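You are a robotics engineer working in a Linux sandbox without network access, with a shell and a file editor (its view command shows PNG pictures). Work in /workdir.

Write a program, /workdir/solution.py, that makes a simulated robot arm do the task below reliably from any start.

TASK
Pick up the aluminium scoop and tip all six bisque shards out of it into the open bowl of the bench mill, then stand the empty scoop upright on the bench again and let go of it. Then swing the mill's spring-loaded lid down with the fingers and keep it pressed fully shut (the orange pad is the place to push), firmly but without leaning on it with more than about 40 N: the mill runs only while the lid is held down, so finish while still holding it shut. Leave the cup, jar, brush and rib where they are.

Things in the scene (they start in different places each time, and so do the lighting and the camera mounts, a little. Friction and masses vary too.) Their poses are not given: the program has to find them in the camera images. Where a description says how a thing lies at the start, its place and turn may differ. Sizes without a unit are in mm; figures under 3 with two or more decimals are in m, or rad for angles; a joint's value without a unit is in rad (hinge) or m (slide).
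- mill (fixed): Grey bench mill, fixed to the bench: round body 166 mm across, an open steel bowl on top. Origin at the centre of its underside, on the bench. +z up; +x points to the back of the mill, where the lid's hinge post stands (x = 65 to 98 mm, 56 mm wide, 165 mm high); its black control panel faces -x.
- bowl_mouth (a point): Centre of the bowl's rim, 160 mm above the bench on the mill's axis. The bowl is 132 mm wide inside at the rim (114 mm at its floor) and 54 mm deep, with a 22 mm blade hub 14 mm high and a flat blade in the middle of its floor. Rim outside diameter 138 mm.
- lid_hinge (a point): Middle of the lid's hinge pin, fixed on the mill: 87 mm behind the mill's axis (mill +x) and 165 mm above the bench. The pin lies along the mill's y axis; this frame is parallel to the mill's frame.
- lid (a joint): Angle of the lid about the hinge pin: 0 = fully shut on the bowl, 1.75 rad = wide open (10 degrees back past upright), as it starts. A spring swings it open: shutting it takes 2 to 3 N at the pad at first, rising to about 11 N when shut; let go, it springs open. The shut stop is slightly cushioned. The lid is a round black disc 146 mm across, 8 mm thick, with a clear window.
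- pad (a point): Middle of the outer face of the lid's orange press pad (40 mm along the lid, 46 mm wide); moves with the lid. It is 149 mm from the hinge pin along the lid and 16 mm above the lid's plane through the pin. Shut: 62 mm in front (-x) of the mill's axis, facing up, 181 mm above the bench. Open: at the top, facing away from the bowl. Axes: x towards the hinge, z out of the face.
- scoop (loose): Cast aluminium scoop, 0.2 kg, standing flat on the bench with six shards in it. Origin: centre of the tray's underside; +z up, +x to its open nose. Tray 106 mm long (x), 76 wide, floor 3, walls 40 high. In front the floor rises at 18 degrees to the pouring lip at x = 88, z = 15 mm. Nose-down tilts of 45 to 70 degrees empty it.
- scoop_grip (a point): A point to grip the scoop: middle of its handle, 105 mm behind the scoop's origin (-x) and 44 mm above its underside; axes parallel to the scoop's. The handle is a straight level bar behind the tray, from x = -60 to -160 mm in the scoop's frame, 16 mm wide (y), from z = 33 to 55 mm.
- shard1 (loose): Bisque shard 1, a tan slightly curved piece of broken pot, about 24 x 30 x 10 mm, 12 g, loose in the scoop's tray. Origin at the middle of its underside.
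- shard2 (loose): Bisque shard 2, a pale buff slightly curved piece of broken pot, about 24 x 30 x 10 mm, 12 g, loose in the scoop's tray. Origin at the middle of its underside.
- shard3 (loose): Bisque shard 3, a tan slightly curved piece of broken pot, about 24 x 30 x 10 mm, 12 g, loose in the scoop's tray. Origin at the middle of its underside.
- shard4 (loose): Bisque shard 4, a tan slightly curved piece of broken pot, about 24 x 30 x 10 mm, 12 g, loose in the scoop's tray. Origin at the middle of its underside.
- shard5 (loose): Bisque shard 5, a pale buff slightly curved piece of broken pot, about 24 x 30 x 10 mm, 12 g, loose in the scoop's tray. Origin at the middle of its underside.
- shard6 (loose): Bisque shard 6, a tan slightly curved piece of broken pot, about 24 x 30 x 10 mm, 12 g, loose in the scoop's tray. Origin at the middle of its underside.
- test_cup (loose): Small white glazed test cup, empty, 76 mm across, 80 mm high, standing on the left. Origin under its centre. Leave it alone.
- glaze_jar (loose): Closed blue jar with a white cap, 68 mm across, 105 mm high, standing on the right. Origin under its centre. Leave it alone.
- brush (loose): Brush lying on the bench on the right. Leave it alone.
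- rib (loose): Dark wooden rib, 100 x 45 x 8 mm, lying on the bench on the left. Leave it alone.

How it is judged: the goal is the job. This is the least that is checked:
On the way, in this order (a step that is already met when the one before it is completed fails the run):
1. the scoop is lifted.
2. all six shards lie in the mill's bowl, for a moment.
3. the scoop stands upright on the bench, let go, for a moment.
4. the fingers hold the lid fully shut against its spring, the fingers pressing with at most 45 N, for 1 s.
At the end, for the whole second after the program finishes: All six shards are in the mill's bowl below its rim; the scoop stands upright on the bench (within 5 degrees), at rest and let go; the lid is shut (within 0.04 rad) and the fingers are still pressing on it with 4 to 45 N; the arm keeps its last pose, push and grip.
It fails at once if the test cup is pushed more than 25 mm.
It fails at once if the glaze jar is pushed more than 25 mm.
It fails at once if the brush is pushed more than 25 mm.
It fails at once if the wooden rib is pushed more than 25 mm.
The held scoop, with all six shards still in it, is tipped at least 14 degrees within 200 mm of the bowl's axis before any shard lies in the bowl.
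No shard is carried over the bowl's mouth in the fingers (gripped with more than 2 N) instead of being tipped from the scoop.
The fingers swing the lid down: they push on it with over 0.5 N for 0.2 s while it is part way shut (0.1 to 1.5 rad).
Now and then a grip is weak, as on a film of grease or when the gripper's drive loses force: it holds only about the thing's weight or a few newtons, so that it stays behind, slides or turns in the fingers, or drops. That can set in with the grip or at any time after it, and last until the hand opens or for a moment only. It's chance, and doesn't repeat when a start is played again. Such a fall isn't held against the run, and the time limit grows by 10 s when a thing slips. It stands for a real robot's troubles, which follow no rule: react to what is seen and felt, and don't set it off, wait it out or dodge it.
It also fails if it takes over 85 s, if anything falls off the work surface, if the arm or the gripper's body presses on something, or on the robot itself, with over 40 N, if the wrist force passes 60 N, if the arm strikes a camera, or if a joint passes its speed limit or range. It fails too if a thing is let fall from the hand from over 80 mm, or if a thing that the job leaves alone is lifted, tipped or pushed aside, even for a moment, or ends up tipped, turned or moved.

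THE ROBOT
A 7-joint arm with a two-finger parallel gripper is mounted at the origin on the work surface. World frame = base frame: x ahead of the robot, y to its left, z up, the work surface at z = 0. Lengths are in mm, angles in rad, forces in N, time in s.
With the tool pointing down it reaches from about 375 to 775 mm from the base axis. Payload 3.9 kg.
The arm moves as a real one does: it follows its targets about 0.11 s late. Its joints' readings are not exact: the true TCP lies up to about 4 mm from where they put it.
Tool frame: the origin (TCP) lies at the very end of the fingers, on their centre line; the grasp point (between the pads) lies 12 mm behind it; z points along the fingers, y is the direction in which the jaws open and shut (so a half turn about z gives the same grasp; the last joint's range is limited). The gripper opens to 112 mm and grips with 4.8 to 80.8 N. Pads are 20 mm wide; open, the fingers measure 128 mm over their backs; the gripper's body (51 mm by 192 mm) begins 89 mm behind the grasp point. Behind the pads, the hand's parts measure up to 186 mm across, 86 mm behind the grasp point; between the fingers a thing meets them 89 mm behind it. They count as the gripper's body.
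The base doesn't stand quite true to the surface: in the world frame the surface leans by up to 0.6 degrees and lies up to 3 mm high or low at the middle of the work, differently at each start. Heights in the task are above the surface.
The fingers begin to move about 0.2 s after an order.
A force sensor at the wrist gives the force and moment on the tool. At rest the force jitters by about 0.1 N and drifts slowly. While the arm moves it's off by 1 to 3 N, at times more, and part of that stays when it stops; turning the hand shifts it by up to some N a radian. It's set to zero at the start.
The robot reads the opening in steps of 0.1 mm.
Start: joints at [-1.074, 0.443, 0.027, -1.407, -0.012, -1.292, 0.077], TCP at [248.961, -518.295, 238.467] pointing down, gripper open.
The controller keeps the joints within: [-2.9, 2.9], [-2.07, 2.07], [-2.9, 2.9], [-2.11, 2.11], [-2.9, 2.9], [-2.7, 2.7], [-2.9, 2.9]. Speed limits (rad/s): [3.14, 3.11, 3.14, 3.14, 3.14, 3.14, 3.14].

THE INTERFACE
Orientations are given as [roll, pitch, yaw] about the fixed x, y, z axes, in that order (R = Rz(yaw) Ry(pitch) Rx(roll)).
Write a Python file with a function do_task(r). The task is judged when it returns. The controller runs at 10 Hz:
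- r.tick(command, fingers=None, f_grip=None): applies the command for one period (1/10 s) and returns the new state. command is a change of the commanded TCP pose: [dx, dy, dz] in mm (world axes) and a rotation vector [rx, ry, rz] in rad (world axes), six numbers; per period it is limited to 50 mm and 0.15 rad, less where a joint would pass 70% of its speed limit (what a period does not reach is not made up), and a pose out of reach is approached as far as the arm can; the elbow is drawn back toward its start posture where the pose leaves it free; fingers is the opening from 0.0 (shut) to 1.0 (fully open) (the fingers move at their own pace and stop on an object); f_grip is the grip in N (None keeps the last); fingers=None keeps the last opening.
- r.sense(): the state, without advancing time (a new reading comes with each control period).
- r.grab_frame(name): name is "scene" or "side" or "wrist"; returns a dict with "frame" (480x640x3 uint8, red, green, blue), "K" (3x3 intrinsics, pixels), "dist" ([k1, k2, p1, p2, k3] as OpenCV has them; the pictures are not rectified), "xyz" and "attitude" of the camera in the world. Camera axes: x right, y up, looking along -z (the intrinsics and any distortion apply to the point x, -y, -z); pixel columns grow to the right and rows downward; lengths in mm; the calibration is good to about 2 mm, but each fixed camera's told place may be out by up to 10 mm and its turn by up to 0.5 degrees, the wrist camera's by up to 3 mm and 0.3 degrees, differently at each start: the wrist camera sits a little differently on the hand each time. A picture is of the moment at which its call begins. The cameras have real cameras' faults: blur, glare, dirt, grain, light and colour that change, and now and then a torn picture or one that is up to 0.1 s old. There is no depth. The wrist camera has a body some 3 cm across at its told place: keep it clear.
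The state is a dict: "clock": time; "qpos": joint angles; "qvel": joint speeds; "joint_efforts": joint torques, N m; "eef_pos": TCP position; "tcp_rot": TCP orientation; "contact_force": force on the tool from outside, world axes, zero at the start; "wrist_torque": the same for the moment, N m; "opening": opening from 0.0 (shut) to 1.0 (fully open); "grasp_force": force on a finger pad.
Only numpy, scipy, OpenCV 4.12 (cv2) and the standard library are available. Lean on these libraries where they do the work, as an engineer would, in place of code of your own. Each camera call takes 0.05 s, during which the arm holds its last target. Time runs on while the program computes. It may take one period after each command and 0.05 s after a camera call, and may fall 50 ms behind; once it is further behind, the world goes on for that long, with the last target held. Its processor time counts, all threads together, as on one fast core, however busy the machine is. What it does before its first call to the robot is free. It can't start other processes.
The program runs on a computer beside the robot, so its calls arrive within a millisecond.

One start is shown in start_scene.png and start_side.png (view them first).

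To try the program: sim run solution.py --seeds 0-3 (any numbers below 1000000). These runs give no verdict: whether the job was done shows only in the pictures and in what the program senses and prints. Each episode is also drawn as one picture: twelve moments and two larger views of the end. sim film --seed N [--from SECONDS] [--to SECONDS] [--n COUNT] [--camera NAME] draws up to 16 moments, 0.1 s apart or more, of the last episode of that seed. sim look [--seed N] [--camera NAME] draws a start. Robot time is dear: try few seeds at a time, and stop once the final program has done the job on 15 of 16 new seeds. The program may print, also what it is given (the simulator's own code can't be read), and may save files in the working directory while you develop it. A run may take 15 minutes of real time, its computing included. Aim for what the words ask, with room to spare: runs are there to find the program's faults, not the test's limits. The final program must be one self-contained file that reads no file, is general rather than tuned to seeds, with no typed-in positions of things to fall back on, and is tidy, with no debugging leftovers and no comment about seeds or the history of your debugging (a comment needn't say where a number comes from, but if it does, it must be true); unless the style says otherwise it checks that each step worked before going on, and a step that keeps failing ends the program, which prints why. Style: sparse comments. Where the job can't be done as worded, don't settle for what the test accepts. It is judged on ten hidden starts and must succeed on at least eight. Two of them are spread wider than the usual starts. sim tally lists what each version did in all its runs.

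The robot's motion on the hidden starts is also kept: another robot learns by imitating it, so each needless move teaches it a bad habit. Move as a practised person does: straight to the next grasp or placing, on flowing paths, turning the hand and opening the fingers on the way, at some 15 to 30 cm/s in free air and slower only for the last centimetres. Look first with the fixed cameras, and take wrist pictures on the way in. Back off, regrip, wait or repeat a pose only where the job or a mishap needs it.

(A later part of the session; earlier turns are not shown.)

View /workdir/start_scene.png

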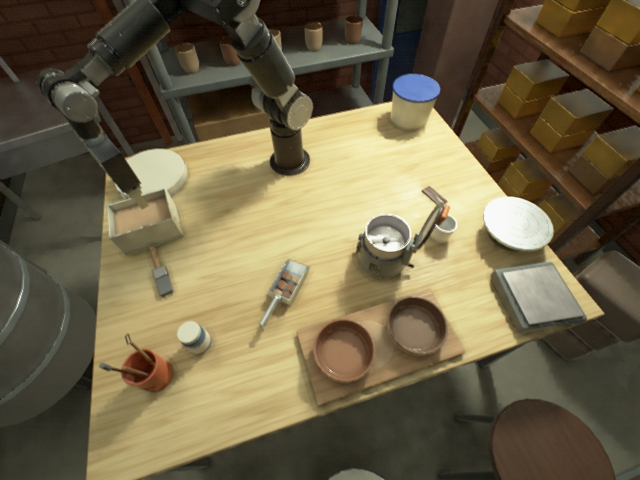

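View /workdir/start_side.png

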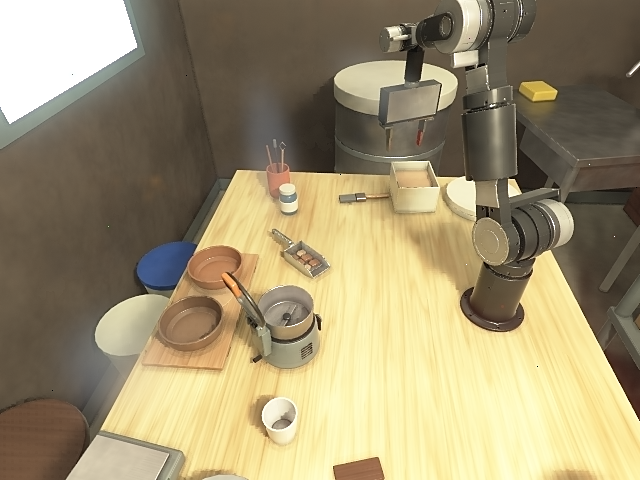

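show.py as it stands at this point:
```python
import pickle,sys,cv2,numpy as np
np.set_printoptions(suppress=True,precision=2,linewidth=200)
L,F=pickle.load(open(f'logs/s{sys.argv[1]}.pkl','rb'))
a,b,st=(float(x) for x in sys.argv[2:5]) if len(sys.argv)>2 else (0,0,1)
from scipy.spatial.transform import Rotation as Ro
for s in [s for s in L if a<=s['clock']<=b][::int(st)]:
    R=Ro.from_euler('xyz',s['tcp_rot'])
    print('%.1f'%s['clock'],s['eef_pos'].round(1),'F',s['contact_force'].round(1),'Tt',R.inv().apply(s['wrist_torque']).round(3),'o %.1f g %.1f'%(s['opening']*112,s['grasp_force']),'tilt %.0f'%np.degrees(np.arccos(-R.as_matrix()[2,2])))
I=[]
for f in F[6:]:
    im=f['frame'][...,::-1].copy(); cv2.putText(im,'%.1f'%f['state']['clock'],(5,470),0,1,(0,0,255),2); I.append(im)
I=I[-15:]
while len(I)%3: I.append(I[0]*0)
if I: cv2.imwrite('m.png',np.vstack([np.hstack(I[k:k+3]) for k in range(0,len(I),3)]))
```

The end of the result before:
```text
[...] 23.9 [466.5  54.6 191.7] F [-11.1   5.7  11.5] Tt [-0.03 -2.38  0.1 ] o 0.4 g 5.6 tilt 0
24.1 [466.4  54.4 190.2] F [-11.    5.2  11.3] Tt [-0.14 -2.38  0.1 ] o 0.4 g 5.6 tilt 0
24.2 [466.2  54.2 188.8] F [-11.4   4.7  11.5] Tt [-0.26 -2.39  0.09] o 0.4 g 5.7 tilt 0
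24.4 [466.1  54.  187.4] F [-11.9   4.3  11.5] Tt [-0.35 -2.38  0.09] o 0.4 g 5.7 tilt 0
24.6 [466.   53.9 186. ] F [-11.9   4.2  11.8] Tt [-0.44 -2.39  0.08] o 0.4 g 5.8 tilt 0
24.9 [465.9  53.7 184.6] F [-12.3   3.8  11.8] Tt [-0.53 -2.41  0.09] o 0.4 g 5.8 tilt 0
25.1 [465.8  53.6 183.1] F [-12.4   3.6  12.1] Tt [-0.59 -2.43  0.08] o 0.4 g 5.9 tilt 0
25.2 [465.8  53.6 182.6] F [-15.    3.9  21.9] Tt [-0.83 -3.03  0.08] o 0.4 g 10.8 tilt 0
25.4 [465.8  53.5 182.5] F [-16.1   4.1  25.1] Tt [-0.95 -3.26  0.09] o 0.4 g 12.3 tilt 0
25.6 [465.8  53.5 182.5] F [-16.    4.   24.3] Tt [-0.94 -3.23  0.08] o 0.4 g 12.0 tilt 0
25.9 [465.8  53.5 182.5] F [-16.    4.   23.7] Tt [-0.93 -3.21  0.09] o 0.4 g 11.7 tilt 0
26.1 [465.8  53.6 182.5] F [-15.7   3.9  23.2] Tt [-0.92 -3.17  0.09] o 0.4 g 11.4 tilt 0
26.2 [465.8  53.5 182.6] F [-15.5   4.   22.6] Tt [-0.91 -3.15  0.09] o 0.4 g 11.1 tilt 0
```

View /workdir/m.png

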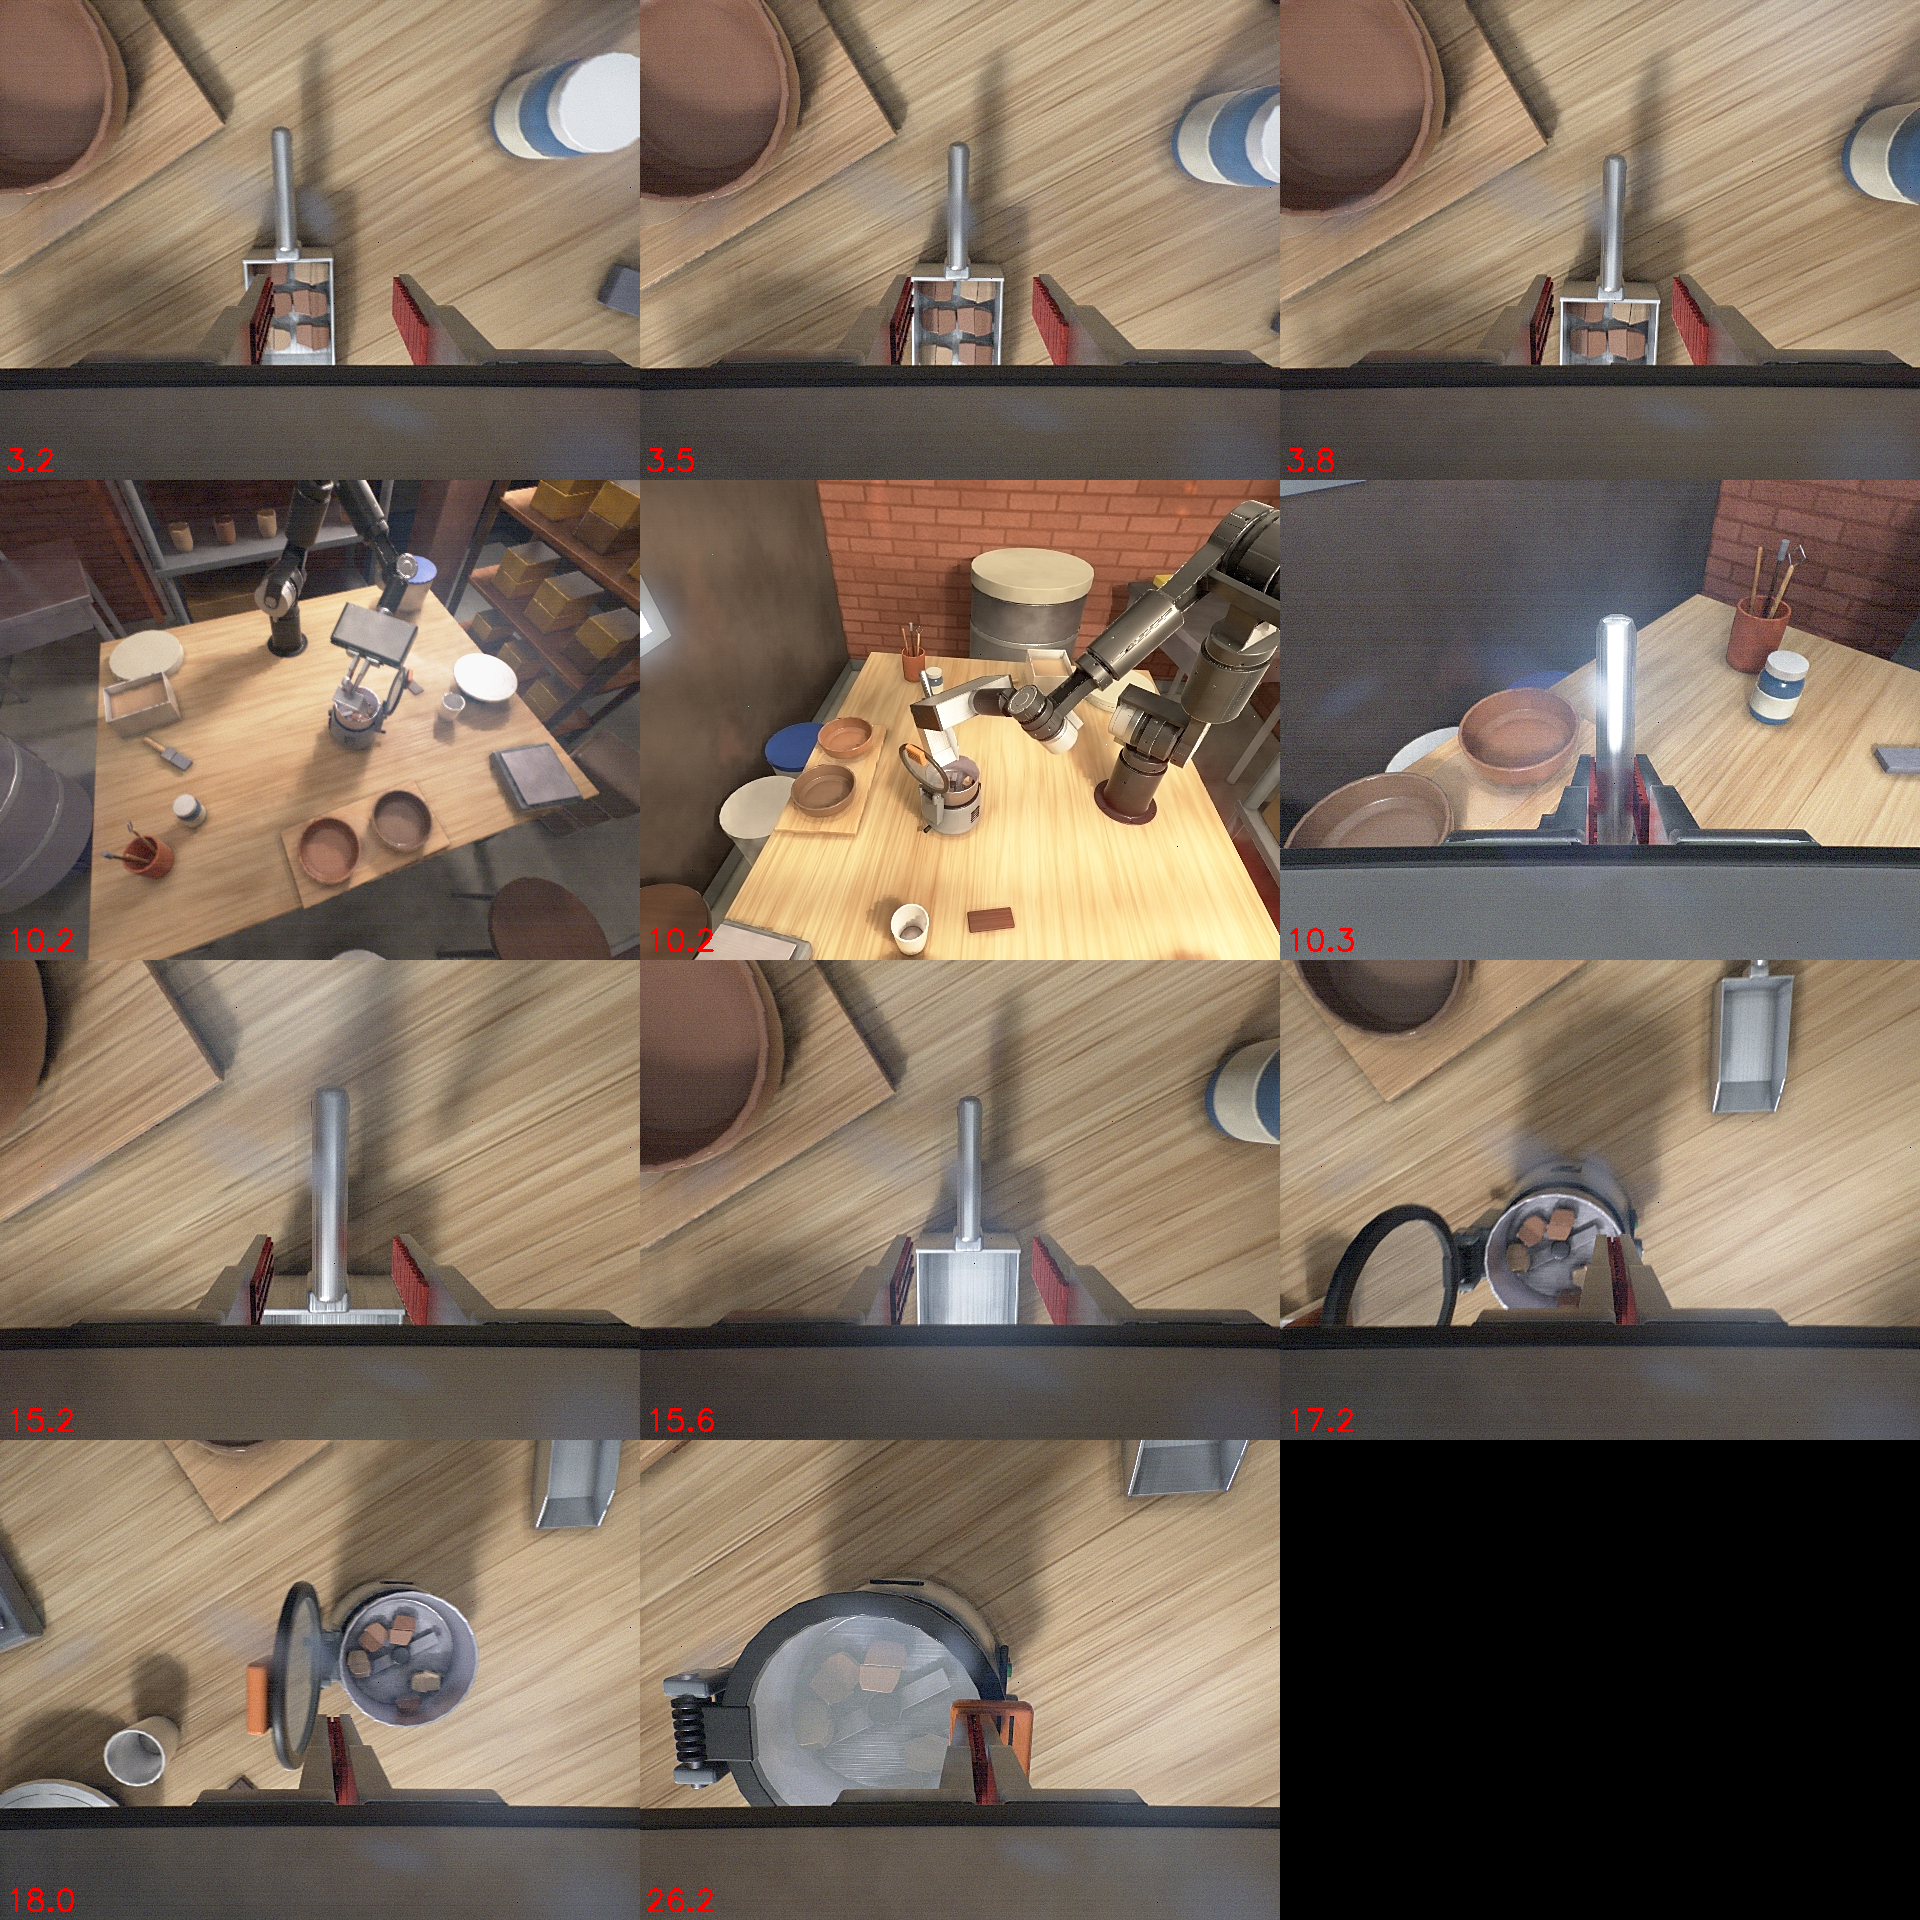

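```bash
cd /workdir; cat > kin.py <<'E'
import pickle,numpy as np,cv2
from scipy.optimize import least_squares
from scipy.spatial.transform import Rotation as Ro
np.set_printoptions(suppress=True,precision=2,linewidth=200)
L,F=pickle.load(open('logs/s6.pkl','rb'))
cv2.imwrite('m.png',np.hstack([cv2.resize(F[-2]['frame'][140:300,330:490,::-1],None,fx=4,fy=4,interpolation=2),cv2.resize(F[-1]['frame'][160:370,130:340,::-1],(640,640),interpolation=2)]))
Q=np.array([s['qpos'] for s in L]);P=np.array([s['eef_pos'] for s in L]);RR=Ro.from_euler('xyz',[s['tcp_rot'] for s in L])
for s in L[::8]: print('%.1f'%s['clock'],s['qpos'],s['eef_pos'])
import itertools
def chain(sg):
    R=Ro.identity(len(Q));out=[R]
    for i,ax in enumerate('zyzyzyz'):
        R=R*Ro.from_euler(ax,sg[i]*Q[:,i]);out.append(R)
    return out
res=[]
for sg in itertools.product((1,-1),repeat=7):
    d=chain(sg)[-1].inv()*RR; res.append(((d*d.mean().inv()).magnitude().max(),sg,d.mean().as_euler('xyz')))
res.sort(key=lambda x:x[0]);print(res[:2])
C=chain(res[0][1])
A=np.concatenate([C[i].as_matrix()[:,:,k] [...,None] for i,k in [(0,2),(1,0),(1,1),(2,2),(3,0),(3,1),(4,2),(4,0),(5,1),(5,0),(6,2),(6,0)]],2).reshape(-1,12)
x=np.linalg.lstsq(A,P.ravel(),rcond=None)[0];print(x,np.abs(A@x-P.ravel()).max())
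for f in F[6:]:
  if f['name']=='wrist':
    R=Ro.from_euler('xyz',f['state']['tcp_rot']);print(R.inv().apply(f['xyz']-f['state']['eef_pos']))
E
python3 kin.py; python3 show.py 6 25 28 1 | tail -22; python3 kin.py >/dev/null
```

View /workdir/m.png

```text
1.1 [-1.07  0.44  0.03 -1.41 -0.01 -1.29  0.08] [ 248.84 -517.96  237.83]
1.9 [-0.88  0.43  0.09 -1.46 -0.04 -1.25  0.16] [ 363.33 -440.22  227.15]
2.8 [-0.61  0.52  0.19 -1.35 -0.1  -1.26  0.27] [ 527.7  -326.76  208.83]
3.6 [-0.42  0.73  0.25 -1.11 -0.17 -1.32  0.3 ] [ 660.73 -234.4   163.69]
4.5 [-0.39  0.82  0.18 -1.24 -0.15 -1.09  0.31] [ 654.73 -236.61   54.16]
5.3 [-0.37  0.85  0.15 -1.26 -0.13 -1.04  0.3 ] [ 653.19 -235.82   28.03]
6.1 [-0.36  0.83  0.14 -1.23 -0.11 -1.1   0.28] [ 653.43 -235.9    55.53]
6.9 [-0.35  0.7   0.14 -1.06 -0.1  -1.38  0.3 ] [ 652.01 -231.09  201.78]
7.7 [-0.07  0.56  0.06 -1.26 -0.05 -1.3   0.79] [631.01 -62.55 222.63]
8.5 [ 0.33  0.36 -0.13 -1.6  -0.39 -0.99  1.23] [611.66 -25.5  268.41]
9.3 [ 0.81  0.3  -0.33 -1.9  -0.99 -0.98  1.95] [575.29  16.07 318.26]
10.1 [ 0.93  0.33 -0.35 -1.98 -1.14 -1.07  2.16] [559.54  29.07 326.57]
11.1 [ 0.68  0.3  -0.3  -1.81 -0.79 -0.95  1.68] [582.84  -4.04 304.15]
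11.8 [ 0.03  0.53 -0.03 -1.32 -0.06 -1.25  0.84] [623.18 -52.75 229.47]
12.7 [-0.31  0.69  0.09 -1.07 -0.06 -1.39  0.32] [ 649.26 -214.71  209.42]
13.4 [-0.34  0.83  0.09 -1.21 -0.07 -1.1   0.26] [ 654.52 -235.74   58.73]
14.2 [-0.34  0.86  0.08 -1.24 -0.07 -1.04  0.26] [ 654.47 -236.31   29.01]
15.1 [-0.34  0.86  0.08 -1.24 -0.07 -1.06  0.26] [ 650.43 -235.36   30.51]
15.9 [-0.34  0.7   0.11 -1.05 -0.07 -1.39  0.27] [ 649.7  -230.04  208.95]
16.8 [-0.12  0.42  0.09 -1.26 -0.04 -1.45  0.48] [581.99 -78.36 302.66]
17.6 [ 0.16  0.25  0.12 -1.33 -0.03 -1.57  0.81] [506.31  87.86 372.31]
18.4 [ 0.33  0.48  0.21 -1.   -0.1  -1.67  1.05] [569.52 232.4  370.76]
19.2 [ 0.34  0.43  0.14 -1.23 -0.06 -1.49  1.  ] [553.92 207.99 311.89]
20.1 [ 0.28  0.3   0.05 -1.46 -0.01 -1.39  0.86] [507.14 125.95 299.31]
20.9 [ 0.24  0.25 -0.02 -1.69  0.01 -1.19  0.75] [471.79  69.4  233.84]
21.6 [ 0.24  0.26 -0.04 -1.76  0.01 -1.11  0.73] [467.34  58.86 207.12]
22.4 [ 0.24  0.27 -0.05 -1.76  0.02 -1.1   0.73] [467.65  56.24 201.53]
23.2 [ 0.24  0.28 -0.05 -1.77  0.02 -1.09  0.72] [466.97  55.18 195.91]
24.1 [ 0.24  0.28 -0.06 -1.78  0.02 -1.07  0.72] [466.37  54.37 190.22]
24.9 [ 0.25  0.29 -0.06 -1.79  0.02 -1.06  0.72] [465.89  53.73 184.56]
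25.6 [ 0.25  0.29 -0.06 -1.79  0.02 -1.06  0.72] [465.76  53.55 182.51]
[(np.float64(1.010416484848465e-15), (1, 1, 1, -1, 1, -1, 1), array([0.  , 0.  , 3.14])), (np.float64(0.7490858063158914), (1, 1, -1, -1, 1, -1, 1), array([0.03, 0.01, 3.09]))]
[276.63  -0.    76.4  465.62   0.   -68.71 386.9    0.   -46.3   -0.   351.41  -0.  ] 1.0231815394945443e-12
[  70.82   -5.31 -191.28]
[  70.82   -5.35 -191.33]
[  70.85   -5.32 -191.3 ]
[  70.85   -5.33 -191.31]
[  70.83   -5.35 -191.29]
[  70.85   -5.32 -191.28]
[  70.84   -5.34 -191.3 ]
[  70.84   -5.33 -191.3 ]
[  70.82   -5.34 -191.28]
25.1 [465.8  53.6 183.1] F [-12.4   3.6  12.1] Tt [-0.59 -2.43  0.08] o 0.4 g 5.9 tilt 0
25.1 [465.8  53.6 182.6] F [-13.4   4.   18.8] Tt [-0.65 -2.71  0.1 ] o 0.4 g 9.2 tilt 0
25.2 [465.8  53.6 182.6] F [-15.    3.9  21.9] Tt [-0.83 -3.03  0.08] o 0.4 g 10.8 tilt 0
25.4 [465.8  53.6 182.5] F [-16.    4.1  25.3] Tt [-0.92 -3.27  0.08] o 0.4 g 12.5 tilt 0
25.4 [465.8  53.5 182.5] F [-16.1   4.1  25.1] Tt [-0.95 -3.26  0.09] o 0.4 g 12.3 tilt 0
25.6 [465.7  53.5 182.5] F [-16.1   4.   24.6] Tt [-0.94 -3.26  0.1 ] o 0.4 g 12.1 tilt 0
25.6 [465.8  53.5 182.5] F [-16.    4.   24.3] Tt [-0.94 -3.23  0.08] o 0.4 g 12.0 tilt 0
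25.8 [465.8  53.5 182.5] F [-15.9   4.1  24. ] Tt [-0.93 -3.22  0.09] o 0.4 g 11.8 tilt 0
25.9 [465.8  53.5 182.5] F [-16.    4.   23.7] Tt [-0.93 -3.21  0.09] o 0.4 g 11.7 tilt 0
25.9 [465.8  53.5 182.5] F [-15.8   4.   23.4] Tt [-0.93 -3.18  0.09] o 0.4 g 11.5 tilt 0
26.1 [465.8  53.6 182.5] F [-15.7   3.9  23.2] Tt [-0.92 -3.17  0.09] o 0.4 g 11.4 tilt 0
26.1 [465.8  53.5 182.5] F [-15.7   3.9  22.8] Tt [-0.92 -3.16  0.08] o 0.4 g 11.2 tilt 0
26.2 [465.8  53.5 182.6] F [-15.5   4.   22.6] Tt [-0.91 -3.15  0.09] o 0.4 g 11.1 tilt 0
```

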